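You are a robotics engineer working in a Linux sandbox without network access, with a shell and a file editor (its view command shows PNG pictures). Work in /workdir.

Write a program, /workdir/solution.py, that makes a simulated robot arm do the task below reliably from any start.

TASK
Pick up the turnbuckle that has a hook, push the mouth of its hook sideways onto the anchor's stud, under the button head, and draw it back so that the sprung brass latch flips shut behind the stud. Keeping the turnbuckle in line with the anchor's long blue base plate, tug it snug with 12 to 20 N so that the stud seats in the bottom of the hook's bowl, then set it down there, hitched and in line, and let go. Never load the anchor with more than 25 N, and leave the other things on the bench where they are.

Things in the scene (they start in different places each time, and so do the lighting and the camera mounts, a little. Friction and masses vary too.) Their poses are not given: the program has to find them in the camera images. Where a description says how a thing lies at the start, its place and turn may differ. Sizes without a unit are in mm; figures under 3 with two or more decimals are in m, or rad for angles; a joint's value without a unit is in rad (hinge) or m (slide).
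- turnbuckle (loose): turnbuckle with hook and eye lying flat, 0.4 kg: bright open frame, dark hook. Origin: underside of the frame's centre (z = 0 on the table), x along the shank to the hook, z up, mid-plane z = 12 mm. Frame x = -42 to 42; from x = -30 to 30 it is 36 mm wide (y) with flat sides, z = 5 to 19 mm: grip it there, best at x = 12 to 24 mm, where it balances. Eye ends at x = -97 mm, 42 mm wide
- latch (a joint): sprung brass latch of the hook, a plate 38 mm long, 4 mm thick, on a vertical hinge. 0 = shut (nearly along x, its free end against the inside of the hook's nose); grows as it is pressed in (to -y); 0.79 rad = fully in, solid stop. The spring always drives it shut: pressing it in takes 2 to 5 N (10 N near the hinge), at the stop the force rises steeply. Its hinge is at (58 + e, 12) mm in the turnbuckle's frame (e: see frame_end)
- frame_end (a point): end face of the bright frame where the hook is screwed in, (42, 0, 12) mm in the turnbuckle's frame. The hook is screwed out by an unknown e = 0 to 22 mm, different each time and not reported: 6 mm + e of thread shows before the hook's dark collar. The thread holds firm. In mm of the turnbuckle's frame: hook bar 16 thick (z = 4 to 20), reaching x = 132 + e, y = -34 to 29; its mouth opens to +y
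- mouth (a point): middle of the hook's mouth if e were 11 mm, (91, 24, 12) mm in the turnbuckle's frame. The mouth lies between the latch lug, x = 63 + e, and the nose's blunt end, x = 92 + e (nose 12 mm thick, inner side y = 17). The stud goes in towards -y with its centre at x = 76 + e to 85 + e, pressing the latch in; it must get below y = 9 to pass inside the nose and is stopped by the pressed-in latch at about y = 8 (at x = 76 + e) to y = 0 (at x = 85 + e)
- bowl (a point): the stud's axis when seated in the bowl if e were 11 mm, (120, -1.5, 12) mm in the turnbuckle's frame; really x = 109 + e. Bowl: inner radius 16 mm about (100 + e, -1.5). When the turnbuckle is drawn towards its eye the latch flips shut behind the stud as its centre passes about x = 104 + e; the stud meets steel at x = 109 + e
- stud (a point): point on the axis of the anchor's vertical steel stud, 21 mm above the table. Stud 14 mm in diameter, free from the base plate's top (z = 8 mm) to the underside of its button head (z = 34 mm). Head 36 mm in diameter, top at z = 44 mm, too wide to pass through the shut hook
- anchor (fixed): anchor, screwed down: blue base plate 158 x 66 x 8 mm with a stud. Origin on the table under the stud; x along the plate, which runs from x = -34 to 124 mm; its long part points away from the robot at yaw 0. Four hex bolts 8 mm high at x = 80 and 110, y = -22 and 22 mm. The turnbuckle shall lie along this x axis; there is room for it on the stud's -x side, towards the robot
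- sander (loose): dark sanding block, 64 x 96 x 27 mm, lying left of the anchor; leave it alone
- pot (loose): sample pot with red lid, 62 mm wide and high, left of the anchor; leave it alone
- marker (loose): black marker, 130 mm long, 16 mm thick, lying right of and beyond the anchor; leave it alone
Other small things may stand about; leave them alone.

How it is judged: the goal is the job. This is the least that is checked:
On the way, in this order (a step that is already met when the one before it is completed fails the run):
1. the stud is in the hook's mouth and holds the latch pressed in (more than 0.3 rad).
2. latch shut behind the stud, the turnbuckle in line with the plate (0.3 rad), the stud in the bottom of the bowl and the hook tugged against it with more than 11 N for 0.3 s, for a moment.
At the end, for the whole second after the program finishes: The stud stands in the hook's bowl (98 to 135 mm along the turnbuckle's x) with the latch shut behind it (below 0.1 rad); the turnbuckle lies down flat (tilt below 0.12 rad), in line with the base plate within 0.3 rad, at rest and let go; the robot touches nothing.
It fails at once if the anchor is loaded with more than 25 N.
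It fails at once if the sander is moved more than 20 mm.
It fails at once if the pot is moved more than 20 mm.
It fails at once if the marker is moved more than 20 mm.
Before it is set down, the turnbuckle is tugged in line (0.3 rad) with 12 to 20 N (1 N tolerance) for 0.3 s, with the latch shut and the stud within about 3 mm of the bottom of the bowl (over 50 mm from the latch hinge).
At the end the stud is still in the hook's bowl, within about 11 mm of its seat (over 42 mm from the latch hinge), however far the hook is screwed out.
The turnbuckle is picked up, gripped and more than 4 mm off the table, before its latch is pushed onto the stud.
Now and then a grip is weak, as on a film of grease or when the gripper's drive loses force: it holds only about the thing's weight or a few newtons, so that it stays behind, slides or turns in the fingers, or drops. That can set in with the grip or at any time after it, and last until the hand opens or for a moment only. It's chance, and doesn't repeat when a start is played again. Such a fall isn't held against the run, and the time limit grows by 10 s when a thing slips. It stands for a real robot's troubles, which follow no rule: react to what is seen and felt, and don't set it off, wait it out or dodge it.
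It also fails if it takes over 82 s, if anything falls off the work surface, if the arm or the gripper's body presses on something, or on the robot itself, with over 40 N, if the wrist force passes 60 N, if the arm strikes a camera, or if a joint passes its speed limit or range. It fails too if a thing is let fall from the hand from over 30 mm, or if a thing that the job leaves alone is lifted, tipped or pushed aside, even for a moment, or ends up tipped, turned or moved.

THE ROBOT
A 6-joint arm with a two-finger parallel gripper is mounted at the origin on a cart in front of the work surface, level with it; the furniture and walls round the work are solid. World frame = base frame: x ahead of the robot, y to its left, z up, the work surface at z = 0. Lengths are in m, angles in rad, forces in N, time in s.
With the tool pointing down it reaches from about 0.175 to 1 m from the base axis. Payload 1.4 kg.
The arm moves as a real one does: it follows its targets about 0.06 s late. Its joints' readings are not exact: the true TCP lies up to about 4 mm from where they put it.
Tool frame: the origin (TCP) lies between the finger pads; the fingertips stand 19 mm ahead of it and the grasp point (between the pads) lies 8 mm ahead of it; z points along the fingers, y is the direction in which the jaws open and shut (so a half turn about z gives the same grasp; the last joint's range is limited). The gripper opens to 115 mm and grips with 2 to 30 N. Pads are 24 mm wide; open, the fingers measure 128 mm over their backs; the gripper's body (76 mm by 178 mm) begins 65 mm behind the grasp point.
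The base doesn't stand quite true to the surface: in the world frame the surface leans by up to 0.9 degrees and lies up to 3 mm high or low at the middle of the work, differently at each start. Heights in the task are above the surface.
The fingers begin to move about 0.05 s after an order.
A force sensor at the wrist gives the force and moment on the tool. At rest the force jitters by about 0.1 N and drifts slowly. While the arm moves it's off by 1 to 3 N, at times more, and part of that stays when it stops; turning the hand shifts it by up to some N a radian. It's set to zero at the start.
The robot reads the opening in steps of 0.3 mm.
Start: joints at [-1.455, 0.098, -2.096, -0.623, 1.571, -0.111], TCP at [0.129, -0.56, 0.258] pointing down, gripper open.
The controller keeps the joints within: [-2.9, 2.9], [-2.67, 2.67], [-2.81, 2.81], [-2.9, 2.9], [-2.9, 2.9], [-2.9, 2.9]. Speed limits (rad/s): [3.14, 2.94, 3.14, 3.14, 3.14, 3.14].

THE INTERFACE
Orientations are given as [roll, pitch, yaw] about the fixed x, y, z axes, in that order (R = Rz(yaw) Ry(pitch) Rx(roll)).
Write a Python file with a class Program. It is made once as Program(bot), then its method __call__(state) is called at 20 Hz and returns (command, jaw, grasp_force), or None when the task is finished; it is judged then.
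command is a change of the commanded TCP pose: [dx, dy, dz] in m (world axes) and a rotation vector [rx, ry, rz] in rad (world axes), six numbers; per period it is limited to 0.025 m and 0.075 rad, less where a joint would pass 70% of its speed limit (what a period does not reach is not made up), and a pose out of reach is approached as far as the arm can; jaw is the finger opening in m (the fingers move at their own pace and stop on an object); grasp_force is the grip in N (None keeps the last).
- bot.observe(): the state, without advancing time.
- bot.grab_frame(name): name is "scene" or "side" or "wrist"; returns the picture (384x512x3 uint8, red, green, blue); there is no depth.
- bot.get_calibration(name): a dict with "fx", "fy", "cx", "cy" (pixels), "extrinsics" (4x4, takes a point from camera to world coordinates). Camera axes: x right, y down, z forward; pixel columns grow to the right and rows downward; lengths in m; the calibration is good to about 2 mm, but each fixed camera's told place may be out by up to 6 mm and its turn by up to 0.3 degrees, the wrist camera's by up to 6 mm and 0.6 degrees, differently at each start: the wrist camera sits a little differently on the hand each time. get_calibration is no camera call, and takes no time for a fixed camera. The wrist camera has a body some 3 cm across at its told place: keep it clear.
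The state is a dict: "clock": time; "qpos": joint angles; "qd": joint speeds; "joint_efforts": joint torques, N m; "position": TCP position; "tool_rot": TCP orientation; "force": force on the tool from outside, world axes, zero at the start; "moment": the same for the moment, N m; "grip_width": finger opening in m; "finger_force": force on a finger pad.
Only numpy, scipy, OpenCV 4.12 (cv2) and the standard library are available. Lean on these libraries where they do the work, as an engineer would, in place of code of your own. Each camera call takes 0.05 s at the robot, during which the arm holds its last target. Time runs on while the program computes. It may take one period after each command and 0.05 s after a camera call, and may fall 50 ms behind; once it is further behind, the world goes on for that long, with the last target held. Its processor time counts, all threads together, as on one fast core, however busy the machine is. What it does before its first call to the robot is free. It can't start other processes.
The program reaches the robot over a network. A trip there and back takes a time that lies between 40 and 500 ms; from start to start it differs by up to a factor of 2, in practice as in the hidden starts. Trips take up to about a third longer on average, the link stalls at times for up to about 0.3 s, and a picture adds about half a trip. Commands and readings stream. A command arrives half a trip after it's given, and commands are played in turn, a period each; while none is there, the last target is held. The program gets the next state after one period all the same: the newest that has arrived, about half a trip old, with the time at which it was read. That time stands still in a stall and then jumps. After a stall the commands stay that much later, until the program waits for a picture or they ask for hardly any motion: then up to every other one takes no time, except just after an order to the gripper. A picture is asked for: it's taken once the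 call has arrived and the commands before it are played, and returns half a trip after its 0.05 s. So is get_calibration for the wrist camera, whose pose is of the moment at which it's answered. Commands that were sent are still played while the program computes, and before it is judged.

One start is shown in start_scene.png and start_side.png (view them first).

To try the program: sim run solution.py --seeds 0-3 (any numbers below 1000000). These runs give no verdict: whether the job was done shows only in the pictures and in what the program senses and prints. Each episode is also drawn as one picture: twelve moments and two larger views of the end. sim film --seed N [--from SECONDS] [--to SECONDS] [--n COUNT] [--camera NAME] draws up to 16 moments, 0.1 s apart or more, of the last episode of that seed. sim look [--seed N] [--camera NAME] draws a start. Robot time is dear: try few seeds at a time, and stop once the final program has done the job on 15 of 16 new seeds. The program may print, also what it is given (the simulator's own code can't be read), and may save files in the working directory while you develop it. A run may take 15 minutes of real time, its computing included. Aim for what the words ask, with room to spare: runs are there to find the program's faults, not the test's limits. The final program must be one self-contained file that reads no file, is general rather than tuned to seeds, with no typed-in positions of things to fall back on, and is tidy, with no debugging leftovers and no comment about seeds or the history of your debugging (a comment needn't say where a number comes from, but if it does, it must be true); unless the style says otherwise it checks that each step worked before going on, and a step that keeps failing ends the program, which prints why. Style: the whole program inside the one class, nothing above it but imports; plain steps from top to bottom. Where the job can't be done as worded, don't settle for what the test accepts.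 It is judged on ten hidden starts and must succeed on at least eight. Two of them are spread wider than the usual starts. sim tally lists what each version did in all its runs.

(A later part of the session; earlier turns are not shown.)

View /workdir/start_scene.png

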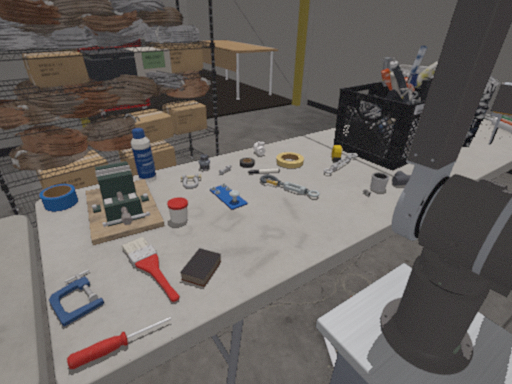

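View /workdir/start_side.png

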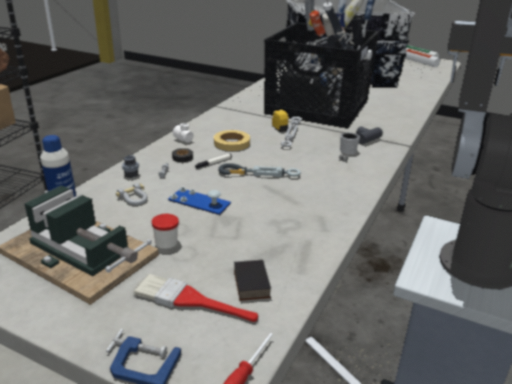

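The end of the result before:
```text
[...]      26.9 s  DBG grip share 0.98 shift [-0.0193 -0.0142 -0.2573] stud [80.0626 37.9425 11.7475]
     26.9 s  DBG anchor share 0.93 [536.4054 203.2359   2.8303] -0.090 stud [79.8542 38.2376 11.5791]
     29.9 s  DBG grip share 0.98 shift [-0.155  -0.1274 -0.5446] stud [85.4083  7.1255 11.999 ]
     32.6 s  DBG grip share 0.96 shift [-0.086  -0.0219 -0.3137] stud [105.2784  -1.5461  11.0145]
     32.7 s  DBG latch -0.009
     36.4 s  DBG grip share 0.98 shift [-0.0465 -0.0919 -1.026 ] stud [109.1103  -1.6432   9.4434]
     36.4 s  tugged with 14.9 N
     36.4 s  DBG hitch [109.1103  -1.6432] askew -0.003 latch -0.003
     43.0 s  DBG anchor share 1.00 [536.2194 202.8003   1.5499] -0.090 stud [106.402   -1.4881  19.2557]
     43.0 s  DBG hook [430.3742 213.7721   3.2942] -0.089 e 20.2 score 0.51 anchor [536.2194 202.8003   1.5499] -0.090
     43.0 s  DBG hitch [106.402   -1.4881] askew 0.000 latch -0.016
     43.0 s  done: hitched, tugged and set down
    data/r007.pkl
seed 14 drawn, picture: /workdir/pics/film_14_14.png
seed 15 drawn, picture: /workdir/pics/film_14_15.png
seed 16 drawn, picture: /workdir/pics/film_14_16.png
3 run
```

```bash
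cd /workdir; python3 trace.py 5 15.9 19; python3 show.py 5
```

View /workdir/m.png

```text
15.93 [-66.87 -65.67  76.45] [-0.03 -0.35  0.49] F [ 0.47 -0.27 -4.74] My 0.033 w 35.7 ff 30.0 bring_to_stud/note_free_force/wait/wait_for
16.13 [-66.87 -65.67  76.45] [ 0.08 -0.33  0.53] F [ 0.44 -0.34 -4.70] My 0.037 w 35.7 ff 30.0 bring_to_stud/note_free_force/wait/wait_for
16.18 [-66.87 -65.67  76.45] [ 0.09 -0.27  0.54] F [ 0.46 -0.24 -4.66] My 0.028 w 35.7 ff 30.0 bring_to_stud/note_free_force/wait/wait_for
16.23 [-66.87 -65.67  76.41] [ 0.09 -0.22  0.59] F [ 0.39 -0.34 -4.70] My 0.037 w 35.7 ff 30.0 bring_to_stud/move/move
16.29 [-66.89 -65.66  76.14] [ 0.08 -0.17  0.82] F [ 0.36 -0.25 -4.71] My 0.027 w 35.7 ff 30.0 bring_to_stud/move/move
16.33 [-66.94 -65.64  75.46] [ 0.11 -0.18  1.47] F [ 0.48 -0.24 -4.74] My 0.035 w 35.7 ff 30.0 bring_to_stud/move/move
16.38 [-67.03 -65.61  74.28] [ 0.19 -0.20  2.60] F [ 0.41 -0.31 -4.61] My 0.029 w 35.7 ff 30.0 bring_to_stud/move/move
16.43 [-67.16 -65.56  72.55] [ 0.24 -0.26  4.16] F [ 0.46 -0.28 -4.48] My 0.020 w 35.7 ff 30.0 bring_to_stud/move/move
16.49 [-67.34 -65.49  70.28] [ 0.34 -0.32  5.95] F [ 0.32 -0.08 -4.65] My 0.050 w 35.7 ff 30.0 bring_to_stud/move/move
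16.53 [-67.55 -65.41  67.49] [ 0.64 -0.30  8.24] F [ 0.23 -0.09 -4.47] My 0.026 w 35.7 ff 30.0 bring_to_stud/move/move
16.59 [-67.79 -65.31  64.28] [ 1.10 -0.27 10.21] F [ 0.61 -0.28 -4.17] My 0.027 w 35.7 ff 30.0 bring_to_stud/move/move
16.64 [-68.06 -65.21  60.75] [ 1.36 -0.25 11.86] F [ 0.55 -0.09 -4.12] My 0.036 w 35.7 ff 30.0 bring_to_stud/move/move
16.69 [-68.34 -65.10  57.01] [ 1.52 -0.26 12.99] F [ 0.59 -0.15 -3.90] My 0.024 w 35.7 ff 30.0 bring_to_stud/move/move
16.73 [-68.63 -64.99  53.21] [ 1.61 -0.30 14.14] F [ 0.65 -0.07 -4.40] My 0.030 w 35.7 ff 30.0 bring_to_stud/move/move
16.78 [-68.92 -64.88  49.47] [ 1.54 -0.34 14.21] F [ 0.68 -0.18 -4.29] My 0.027 w 35.7 ff 30.0 bring_to_stud/move/move
16.83 [-69.18 -64.78  45.93] [ 1.36 -0.39 13.76] F [ 0.14 -0.08 -4.67] My 0.032 w 35.7 ff 30.0 bring_to_stud/move/move
16.88 [-69.43 -64.68  42.72] [ 1.07 -0.47 12.80] F [ 0.58 -0.26 -4.44] My 0.035 w 35.7 ff 30.0 bring_to_stud/move/move
16.94 [-69.64 -64.60  39.94] [ 0.57 -0.55 10.70] F [ 1.12 -0.28 -4.41] My 0.039 w 35.7 ff 30.0 bring_to_stud/move/move
16.99 [-69.81 -64.53  37.66] [ 1.08 -0.50  9.78] F [ 2.26 -2.17  5.70] My 0.134 w 35.7 ff 30.0 bring_to_stud/move/move
17.04 [-69.94 -64.48  35.93] [ 1.78 -0.33  8.74] F [ 2.62 -1.64  5.20] My 0.057 w 35.7 ff 30.0 bring_to_stud/move/move
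17.08 [-70.03 -64.45  34.76] [ 2.02 -0.22  7.62] F [ 2.61 -1.35  5.16] My 0.033 w 35.7 ff 30.0 bring_to_stud/move/move
17.13 [-69.94 -64.44  34.97] [2.52 0.18 5.72] F [-9.95 -4.21 36.81] My 2.152 w 35.7 ff 30.0 ease_off/move/move
17.18 [-69.48 -64.41  36.00] [3.76 1.09 4.58] F [-9.19 -2.85 39.99] My 1.944 w 35.7 ff 30.0 ease_off/move/move
17.23 [-68.72 -64.35  37.72] [4.09 1.62 2.72] F [-12.03  -3.73  48.50] My 2.459 w 35.7 ff 30.0 ease_off/move/move
17.28 [-67.96 -64.30  39.44] [3.92 1.88 0.97] F [-10.49  -3.56  46.18] My 2.176 w 35.7 ff 30.0 ease_off/move/move
17.34 [-67.51 -64.26  40.48] [3.52 1.90 0.05] F [-3.10 -0.54 31.44] My 0.872 w 35.7 ff 30.0 ease_off/move/move
17.39 [-67.41 -64.26  40.69] [3.07 1.99 0.02] F [ 3.53  3.30 13.14] My -0.480 w 35.7 ff 30.0 ease_off/move/move
17.43 [-67.41 -64.26  40.69] [2.57 1.60 0.15] F [2.86 0.37 4.97] My -0.471 w 35.7 ff 30.0 set_down/settle/wait/wait_for
17.48 [-67.41 -64.26  40.69] [1.60 1.22 0.32] F [ 1.04  0.01 -1.17] My -0.336 w 35.7 ff 30.0 set_down/settle/wait/wait_for
17.53 [-67.41 -64.26  40.69] [1.08 1.02 0.63] F [ 0.84 -0.19 -2.22] My -0.323 w 35.7 ff 30.0 set_down/settle/wait/wait_for
17.58 [-67.41 -64.26  40.69] [0.75 0.92 0.73] F [ 1.06  0.10 -2.31] My -0.335 w 35.7 ff 30.0 set_down/settle/wait/wait_for
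17.64 [-67.41 -64.26  40.69] [0.35 0.74 0.51] F [ 1.04  0.22 -1.73] My -0.434 w 35.7 ff 30.0 set_down/note_free_force/wait/wait_for
17.68 [-67.41 -64.26  40.69] [0.25 0.63 0.47] F [ 0.99  0.38 -1.42] My -0.442 w 35.7 ff 30.0 set_down/note_free_force/wait/wait_for
17.73 [-67.41 -64.26  40.69] [0.21 0.52 0.42] F [ 0.73  0.73 -1.03] My -0.410 w 35.7 ff 30.0 set_down/note_free_force/wait/wait_for
17.79 [-67.41 -64.26  40.09] [0.17 0.45 0.97] F [ 0.39  0.78 -0.36] My -0.383 w 35.7 ff 30.0 set_down
17.83 [-67.41 -64.26  39.49] [0.20 0.38 1.56] F [0.17 0.91 0.01] My -0.368 w 35.7 ff 30.0 set_down
17.88 [-67.41 -64.26  38.89] [0.15 0.27 2.08] F [0.87 0.47 0.56] My -0.182 w 36.1 ff 10.0 set_down
17.94 [-67.41 -64.26  38.29] [0.17 0.23 2.66] F [0.18 1.23 1.75] My -0.027 w 36.1 ff 10.0 set_down
17.99 [-67.41 -64.26  38.29] [0.27 0.25 2.60] F [-2.63  0.08  6.69] My 0.464 w 36.1 ff 10.0 set_down/wait_for
18.04 [-67.41 -64.26  38.29] [0.60 0.29 2.51] F [-3.77 -0.87 12.59] My 0.751 w 36.1 ff 10.0 set_down/wait_for
18.06 [-67.41 -64.26  38.29] [0.71 0.33 2.46] F [-4.12 -0.93 14.69] My 0.860 w 36.1 ff 10.0 set_down/wait_for
18.06 [-67.41 -64.26  38.29] [0.71 0.33 2.46] F [-4.12 -0.93 14.69] My 0.860 w 36.1 ff 10.0 set_down/wait_for
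18.06 [-67.41 -64.26  38.29] [0.71 0.33 2.46] F [-4.12 -0.93 14.69] My 0.860 w 36.1 ff 10.0 set_down/wait_for
18.23 [-67.41 -64.26  38.29] [-0.17 -0.23  0.49] F [ 0.52 -0.25  0.06] My -0.017 w 49.3 ff 0.0 set_down/wait_for
18.28 [-67.41 -64.26  38.42] [-0.25 -0.31  0.20] F [ 0.51 -0.26  0.05] My -0.010 w 53.8 ff 0.0 set_down/move/move
18.33 [-67.41 -64.26  39.25] [-0.25 -0.31 -0.61] F [ 0.42 -0.16 -0.07] My -0.011 w 55.2 ff 0.0 set_down/move/move
18.38 [-67.41 -64.26  41.18] [-0.29 -0.32 -2.58] F [ 0.40 -0.19 -0.11] My -0.009 w 55.9 ff 0.0 set_down/move/move
18.43 [-67.41 -64.26  44.38] [-0.27 -0.32 -5.76] F [ 0.45 -0.29 -0.10] My -0.004 w 55.9 ff 0.0 set_down/move/move
18.49 [-67.41 -64.26  48.78] [ -0.25  -0.33 -10.17] F [ 0.40 -0.26 -0.06] My -0.015 w 55.9 ff 0.0 set_down/move/move
18.54 [-67.41 -64.26  54.16] [ -0.21  -0.32 -15.52] F [ 0.43 -0.30 -0.12] My -0.010 w 55.9 ff 0.0 set_down/move/move
18.58 [-67.41 -64.26  60.17] [ -0.27  -0.33 -21.57] F [ 0.45 -0.24 -0.04] My -0.021 w 55.9 ff 0.0 set_down/move/move
18.63 [-67.41 -64.26  66.40] [ -0.51  -0.41 -27.76] F [ 0.44 -0.32 -0.31] My -0.010 w 55.9 ff 0.0 set_down/move/move
18.68 [-67.41 -64.26  72.42] [ -0.78  -0.50 -32.88] F [ 0.60 -0.56 -1.01] My -0.013 w 55.9 ff 0.0 set_down/move/move
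18.73 [-67.41 -64.26  77.79] [ -0.94  -0.54 -35.79] F [ 0.37 -0.48 -0.69] My -0.010 w 55.9 ff 0.0 set_down/move/move
18.78 [-67.41 -64.26  82.20] [ -0.98  -0.58 -35.98] F [ 0.59 -0.49 -0.39] My -0.021 w 55.9 ff 0.0 set_down/move/move
18.84 [-67.41 -64.26  85.39] [ -0.81  -0.49 -32.39] F [ 0.26 -0.59 -0.56] My -0.011 w 55.9 ff 0.0 set_down/move/move
18.88 [-67.41 -64.26  87.33] [ -0.56  -0.41 -28.73] F [ 0.29 -0.13 -0.53] My -0.009 w 55.9 ff 0.0 set_down/move/move
18.93 [-67.41 -64.26  88.15] [ -0.21  -0.29 -22.53] F [ 0.78 -0.18 -0.78] My -0.004 w 55.9 ff 0.0 set_down/move/move
18.98 [-67.41 -64.26  88.29] [  0.21  -0.18 -15.69] F [ 0.55 -1.06 -0.34] My -0.015 w 55.9 ff 0.0 set_down/move/move
```

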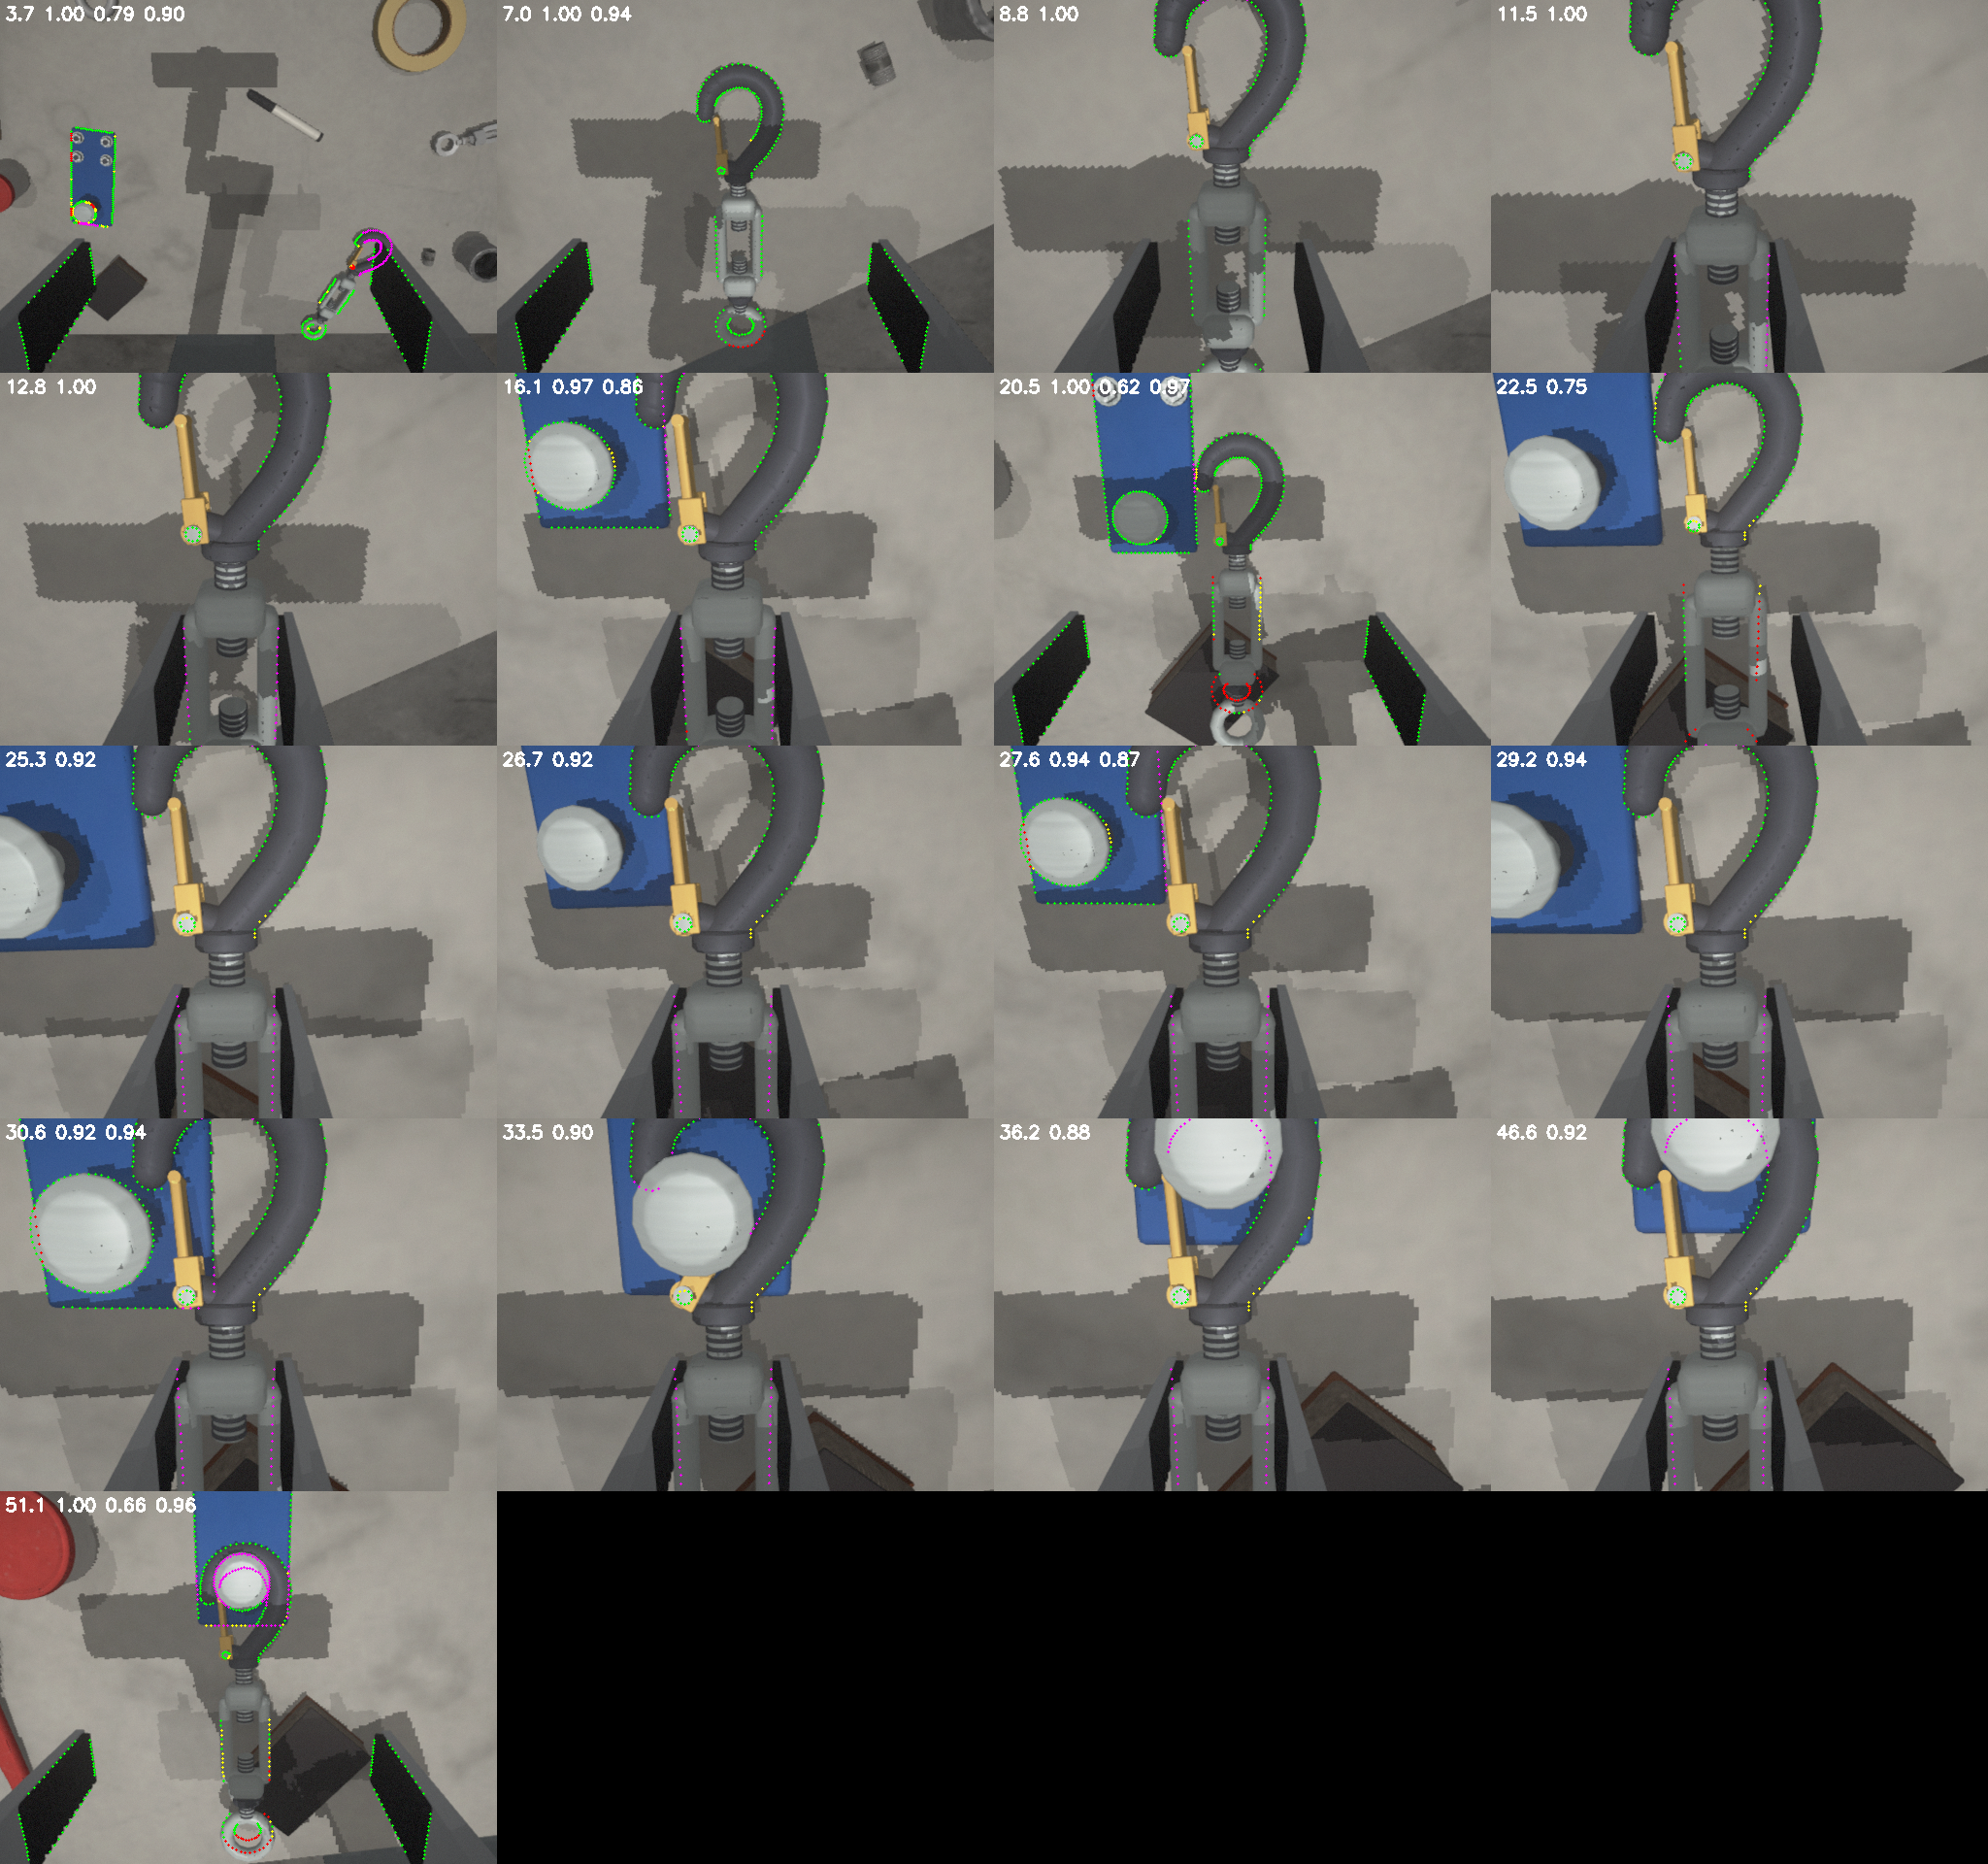

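```bash
cd /workdir; cat > t4.py <<'E'
from off import *
def top(P,im,A,z):
    s=0.001;to=np.array([[0,-s,0.2],[-s,0,0.25],[0,0,z],[0,0,1]])
    o=cv2.warpPerspective(np.ascontiguousarray(im[...,::-1]),P.projection@A@to,(500,520),flags=cv2.INTER_LINEAR|cv2.WARP_INVERSE_MAP)
    o=np.clip(o*1.5,0,255).astype(np.uint8)
    for y in (-50,0,50): cv2.line(o,(250-y,0),(250-y,520),(0,255,0) if y==0 else (0,128,0),1)
    for x in (0,-100,-200): cv2.line(o,(0,200-x),(500,200-x),(0,128,0),1)
    return o
ims=[]
F,L=pickle.load(open('data/r005.pkl','rb'));A=F[-1]['anchor']
for i in (0,6,-1): ims.append(top(load(F[i]),F[i]['im'],A,0.027))
for r in (1,2,3,4,6,7,8):
    F,L=pickle.load(open('data/r%03d.pkl'%r,'rb'));ims.append(top(load(F[0]),F[0]['im'],F[-1]['anchor'],0.027))
while len(ims)%4: ims.append(ims[0]*0)
cv2.imwrite('m.png',np.vstack([np.hstack(ims[i:i+4]) for i in range(0,len(ims),4)]))
E
python3 t4.py; rm pics/look_*; for s in $(seq 100 147); do sim look --seed $s --camera side; done | awk '{print $2}' > looks.txt; python3 -c "
import cv2,numpy as np
ims=[cv2.imread(l.strip())[110:330,80:400] for l in open('looks.txt')]
for i,m in enumerate(ims): cv2.putText(m,str(100+i),(5,15),0,.5,(0,255,255),2)
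cv2.imwrite('m2.png',np.vstack([np.hstack(ims[i:i+6]) for i in range(0,48,6)]))"
```

View /workdir/m.png

View /workdir/m2.png

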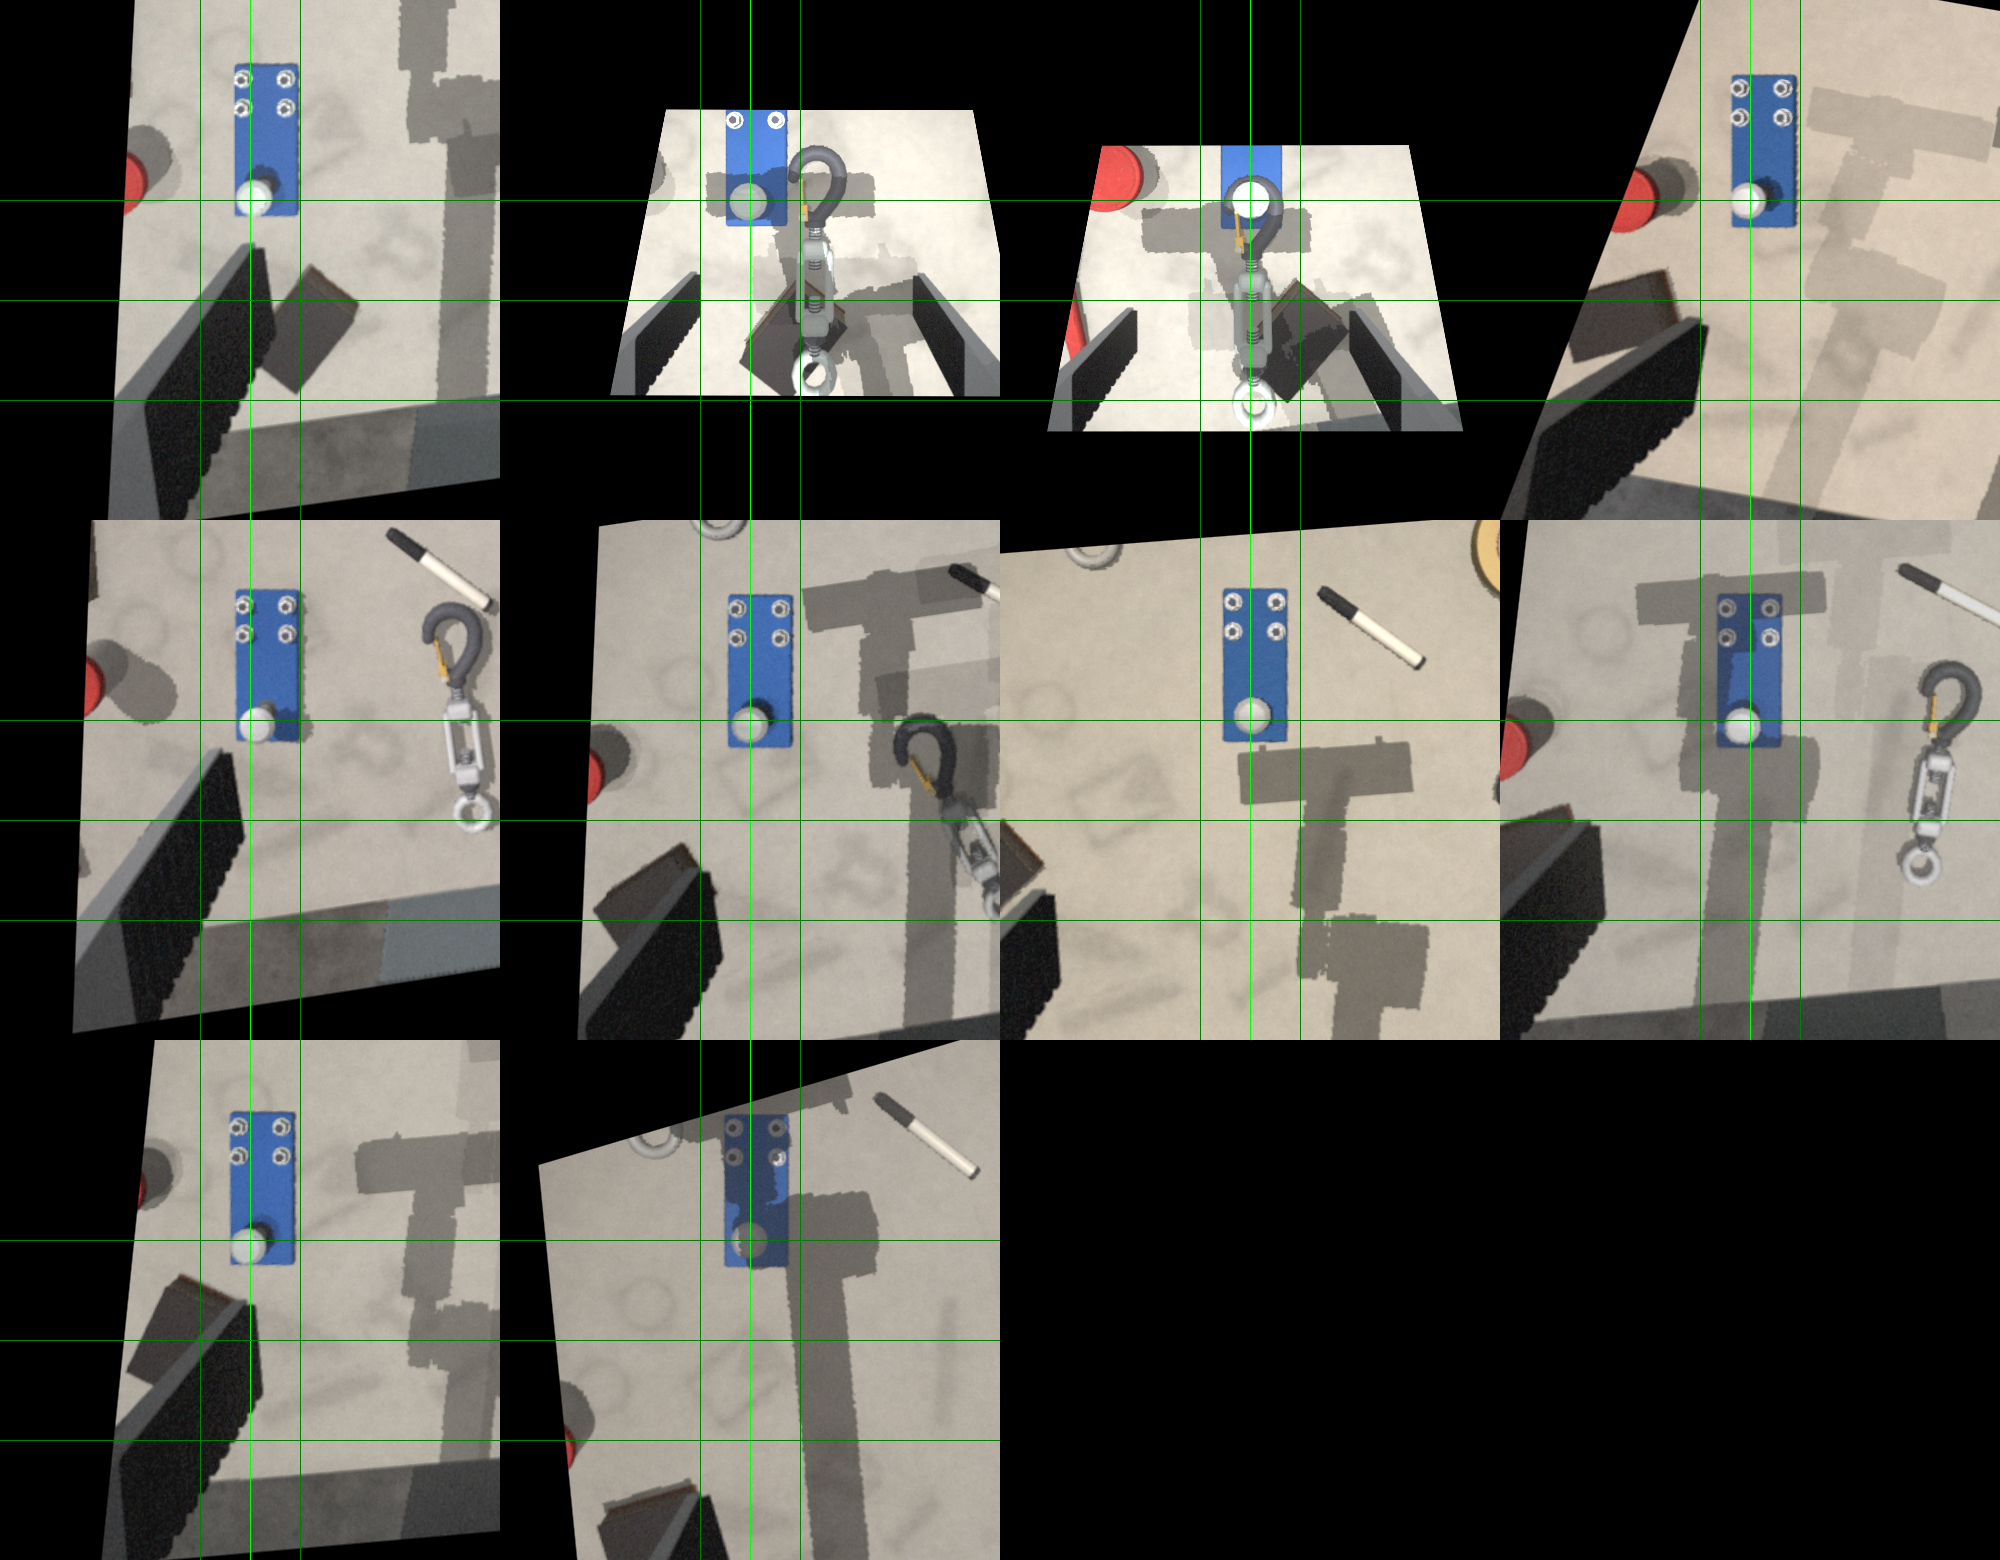

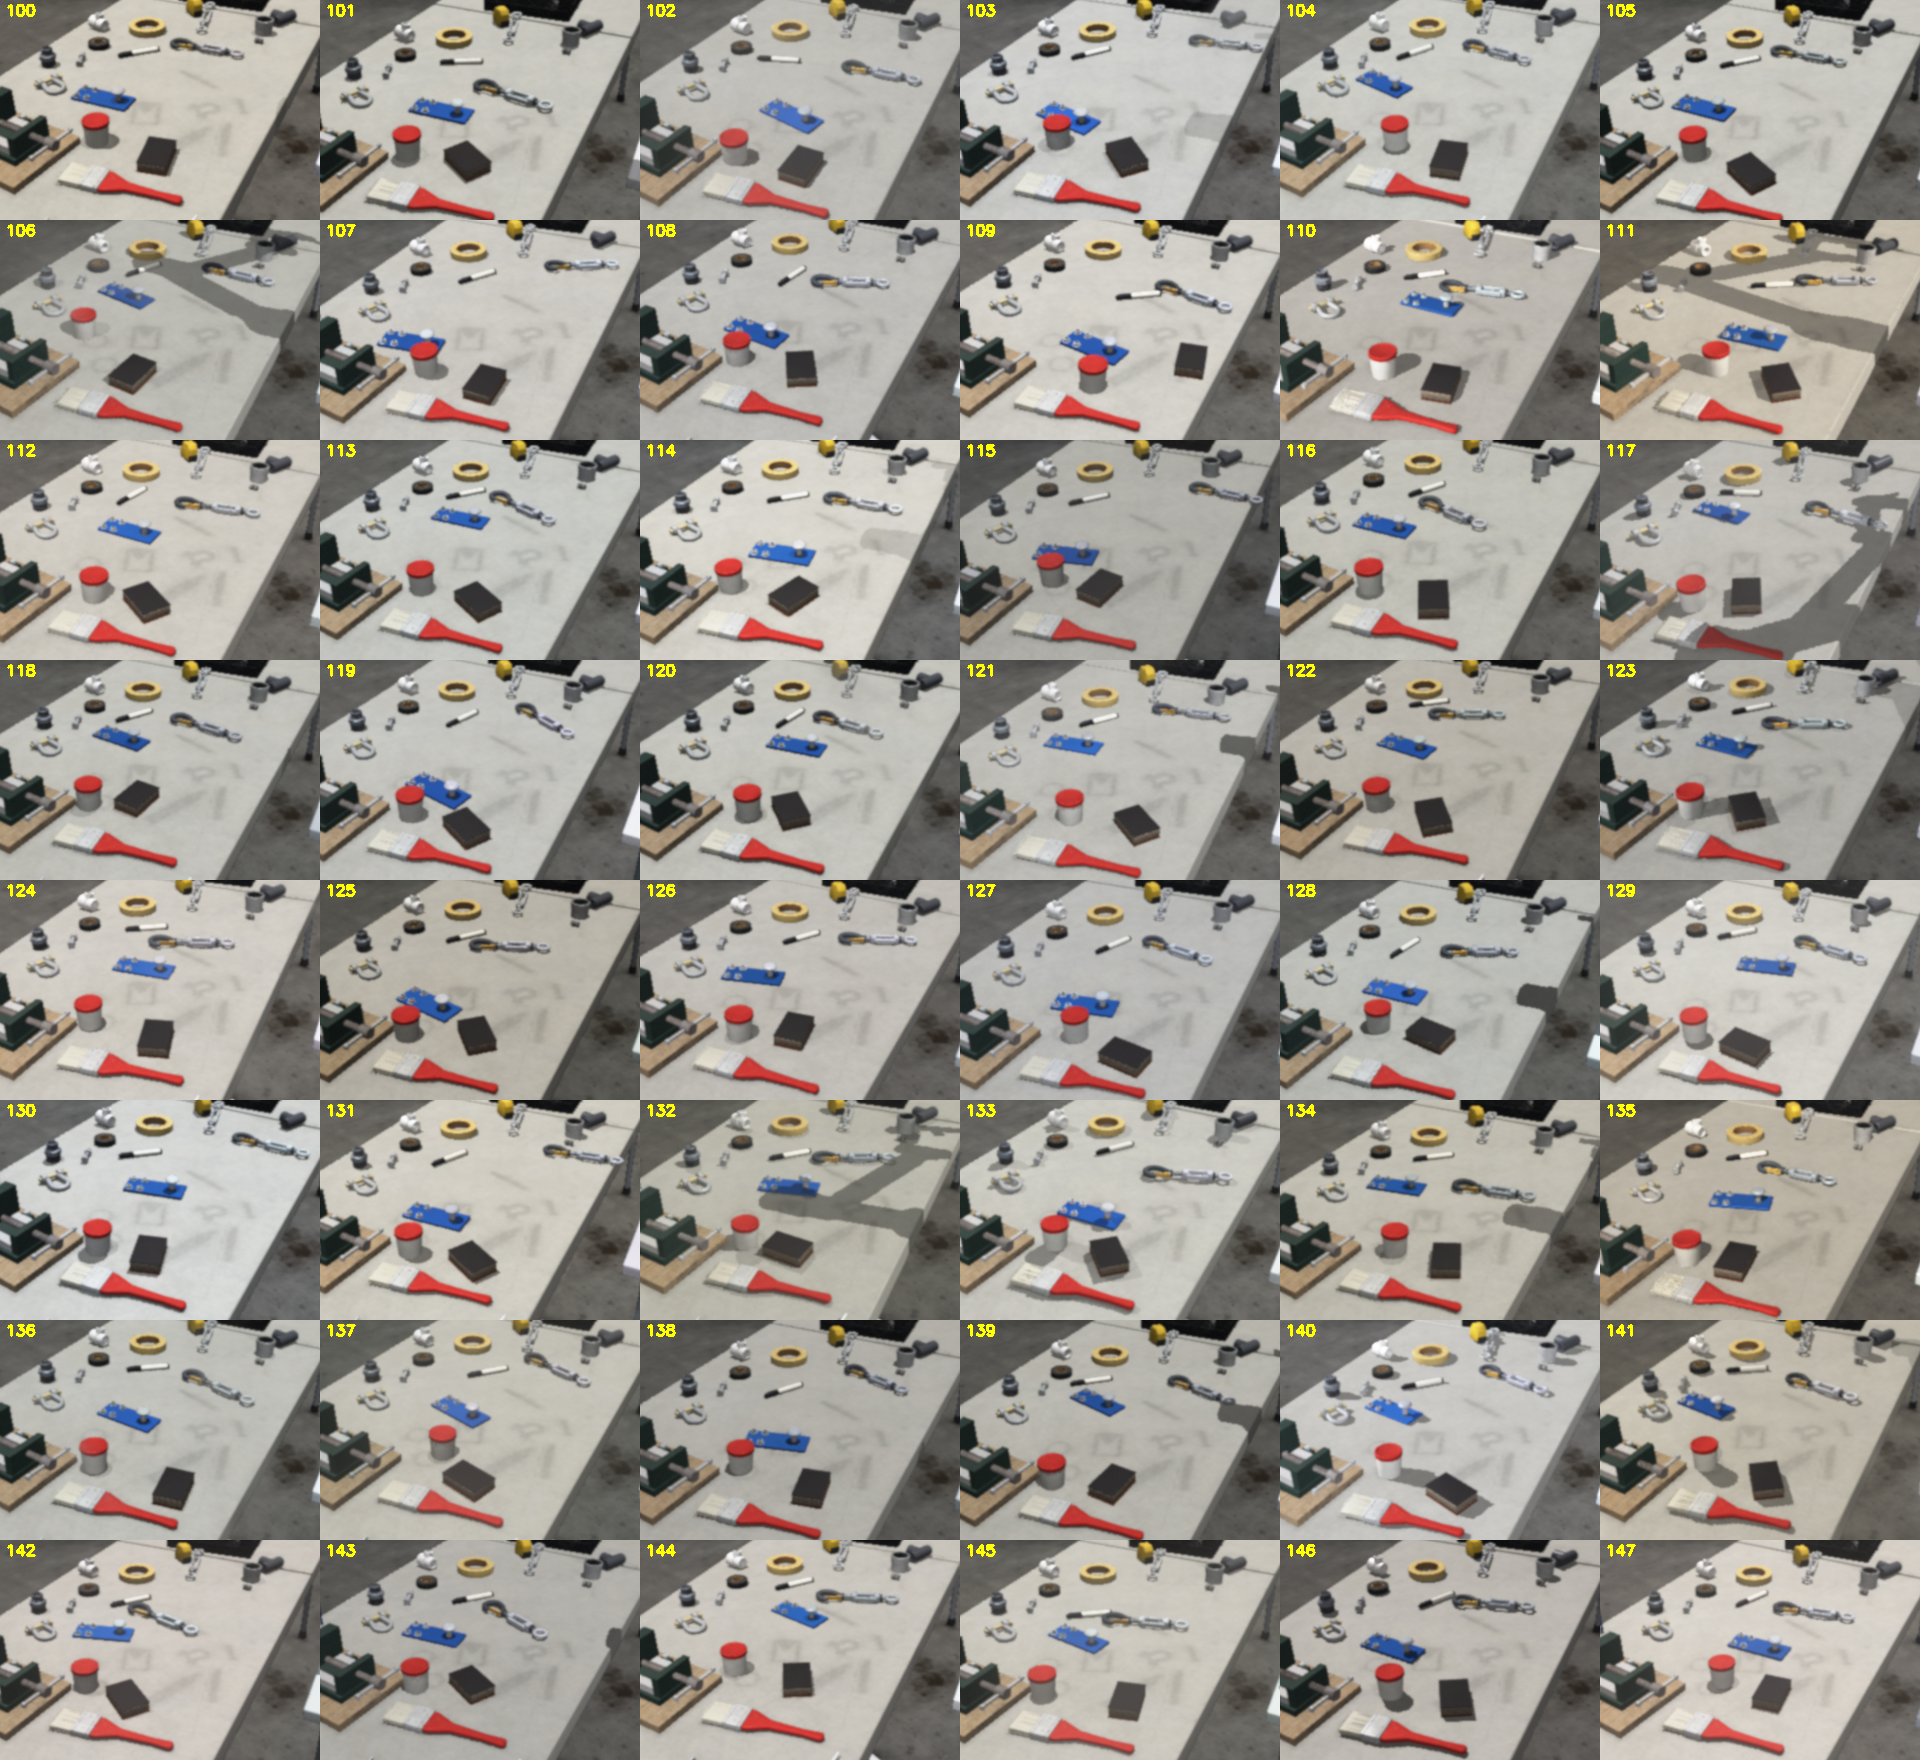

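```bash
cd /workdir; for s in $(seq 148 259); do sim look --seed $s --camera side; done | awk '{print $2}' >> looks.txt; cat > t5.py <<'E'
import cv2,numpy as np,pickle
from ortho import ortho
c=pickle.load(open('data/p0.pkl','rb'))['side'][1]
s=.002;out=[];canvas=np.full((600,600,3),255,np.uint8);R={}
for k,l in enumerate(open('looks.txt')):
    im=cv2.imread(l.strip()).astype(np.float32)+1
    W=lambda p:np.array([.25+p[0]*s,.45-p[1]*s])
    o=ortho(im,c,0,0,0,.005,(.25,.92),(-.15,.45),s)+1;b=(np.log(np.maximum(o[...,0],1)/np.maximum(o[...,2],1))>.45).astype(np.uint8)
    cs=max(cv2.findContours(b,0,2)[0],key=cv2.contourArea);m,sd,a=cv2.minAreaRect(cs);a=np.radians(a+90*(sd[0]<sd[1]));a=-((a+np.pi/2)%np.pi-np.pi/2)
    stud=W(m)-.045*np.array([np.cos(a),np.sin(a)])
    o=ortho(im,c,0,0,0,.018,(.25,.92),(-.15,.45),s).mean(2);d=cv2.morphologyEx((o<.42*np.median(o)).astype(np.uint8),cv2.MORPH_OPEN,np.ones((7,7)))
    cs=[x for x in cv2.findContours(d,0,2)[0] if 1300<cv2.contourArea(x)<3300 and .33<W(x.mean((0,1)))[0]<.66 and W(x.mean((0,1)))[1]>0]
    if not cs: print(100+k,'none');continue
    m,sd,an=cv2.minAreaRect(cs[0]);box=cv2.boxPoints((m,(32,48) if sd[0]<sd[1] else (48,32),an))
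    P=(np.array([W(p) for p in box])-stud)@np.array([[np.cos(a),-np.sin(a)],[np.sin(a),np.cos(a)]])*1e3
    cv2.polylines(canvas,[np.int32(np.c_[350-P[:,1],150-P[:,0]])],True,(0,0,0));R[100+k]=P
    dist=min(-cv2.pointPolygonTest(P.astype(np.float32),(float(x),float(y)),True) for x in range(-230,-30,5) for y in (0,))
    out.append((dist,100+k,P.mean(0).round(),stud.round(3),round(a,2)))
for x in sorted(out,key=lambda x:x[0])[:26]: print(round(x[0]),*x[1:])
S=np.array([[*x[3],x[4]] for x in out]);print(len(out),S.min(0),S.max(0))
cv2.line(canvas,(350,150),(350,380),(0,0,255),2);cv2.imwrite('m2.png',canvas);pickle.dump(R,open('data/sanders.pkl','wb'))
E
python3 t5.py; cat > t6.py <<'E'
from off import *
ims=[]
fr=[pickle.load(open('data/r%03d.pkl'%r,'rb'))[0][i] for r,i in ((0,0),(1,0),(3,0),(4,0),(5,0),(5,6),(5,-1),(6,0),(7,0),(7,-1),(8,0),(6,-1))]
for f in fr:
    c=f['im'].astype(np.float32)+.5;g=cv2.GaussianBlur(c,(0,0),2);l=np.log(g);a=l[...,2]-l[...,0];b=l[...,1]-(l[...,0]+l[...,2])/2;v=l.mean(2)
    a-=np.median(a);b-=np.median(b);v-=np.median(v)
    ims.append(np.clip(np.dstack([128+a*900,128+b*2500,200+v*150]),0,255).astype(np.uint8))
cv2.imwrite('m.png',np.vstack([np.hstack(ims[i:i+4]) for i in range(0,len(ims),4)]))
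E
python3 t6.py
```

View /workdir/m.png

View /workdir/m2.png

```text
109 none
117 none
151 none
154 none
155 none
159 none
199 none
201 none
208 none
210 none
228 none
-31 148 [-193.    2.] [0.679 0.205] -0.27
-31 192 [-185.    9.] [0.597 0.2  ] -0.27
-14 200 [-160.   36.] [0.555 0.236] -0.24
-8 125 [-135.   41.] [0.58  0.202] -0.2
-4 187 [-194.   52.] [0.661 0.182] -0.0
4 103 [-175.   57.] [0.596 0.178] -0.18
11 150 [-117.   66.] [0.541 0.225] -0.0
12 108 [-139.   69.] [0.591 0.146] -0.14
20 173 [-132.   61.] [0.596 0.209] -0.33
24 258 [-195.   81.] [0.663 0.153] -0.26
28 242 [-181.   81.] [0.637 0.179] -0.0
29 238 [-155.   82.] [0.613 0.199] 0.1
29 119 [-113.   74.] [0.548 0.217] -0.25
34 243 [-173.   89.] [0.566 0.137] -0.29
34 149 [-165.   72.] [0.561 0.218] -0.1
35 219 [-110.   93.] [0.51  0.153] -0.0
38 233 [-131.   95.] [0.644 0.211] 0.07
46 240 [-116.   99.] [0.583 0.218] 0.08
48 177 [-134.  105.] [0.586 0.188] -0.02
48 193 [-194.   99.] [0.67  0.186] -0.17
53 224 [-239.   85.] [0.62  0.123] -0.24
55 254 [-162.  110.] [0.623 0.174] -0.11
57 235 [-139.  112.] [0.61  0.157] 0.15
58 146 [-209.  116.] [0.608 0.13 ] -0.1
59 174 [-164.  -96.] [0.511 0.234] -0.09
63 107 [-208.  115.] [0.647 0.202] 0.13
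149 [ 0.484 -0.093 -0.35 ] [0.695 0.236 0.28 ]
```

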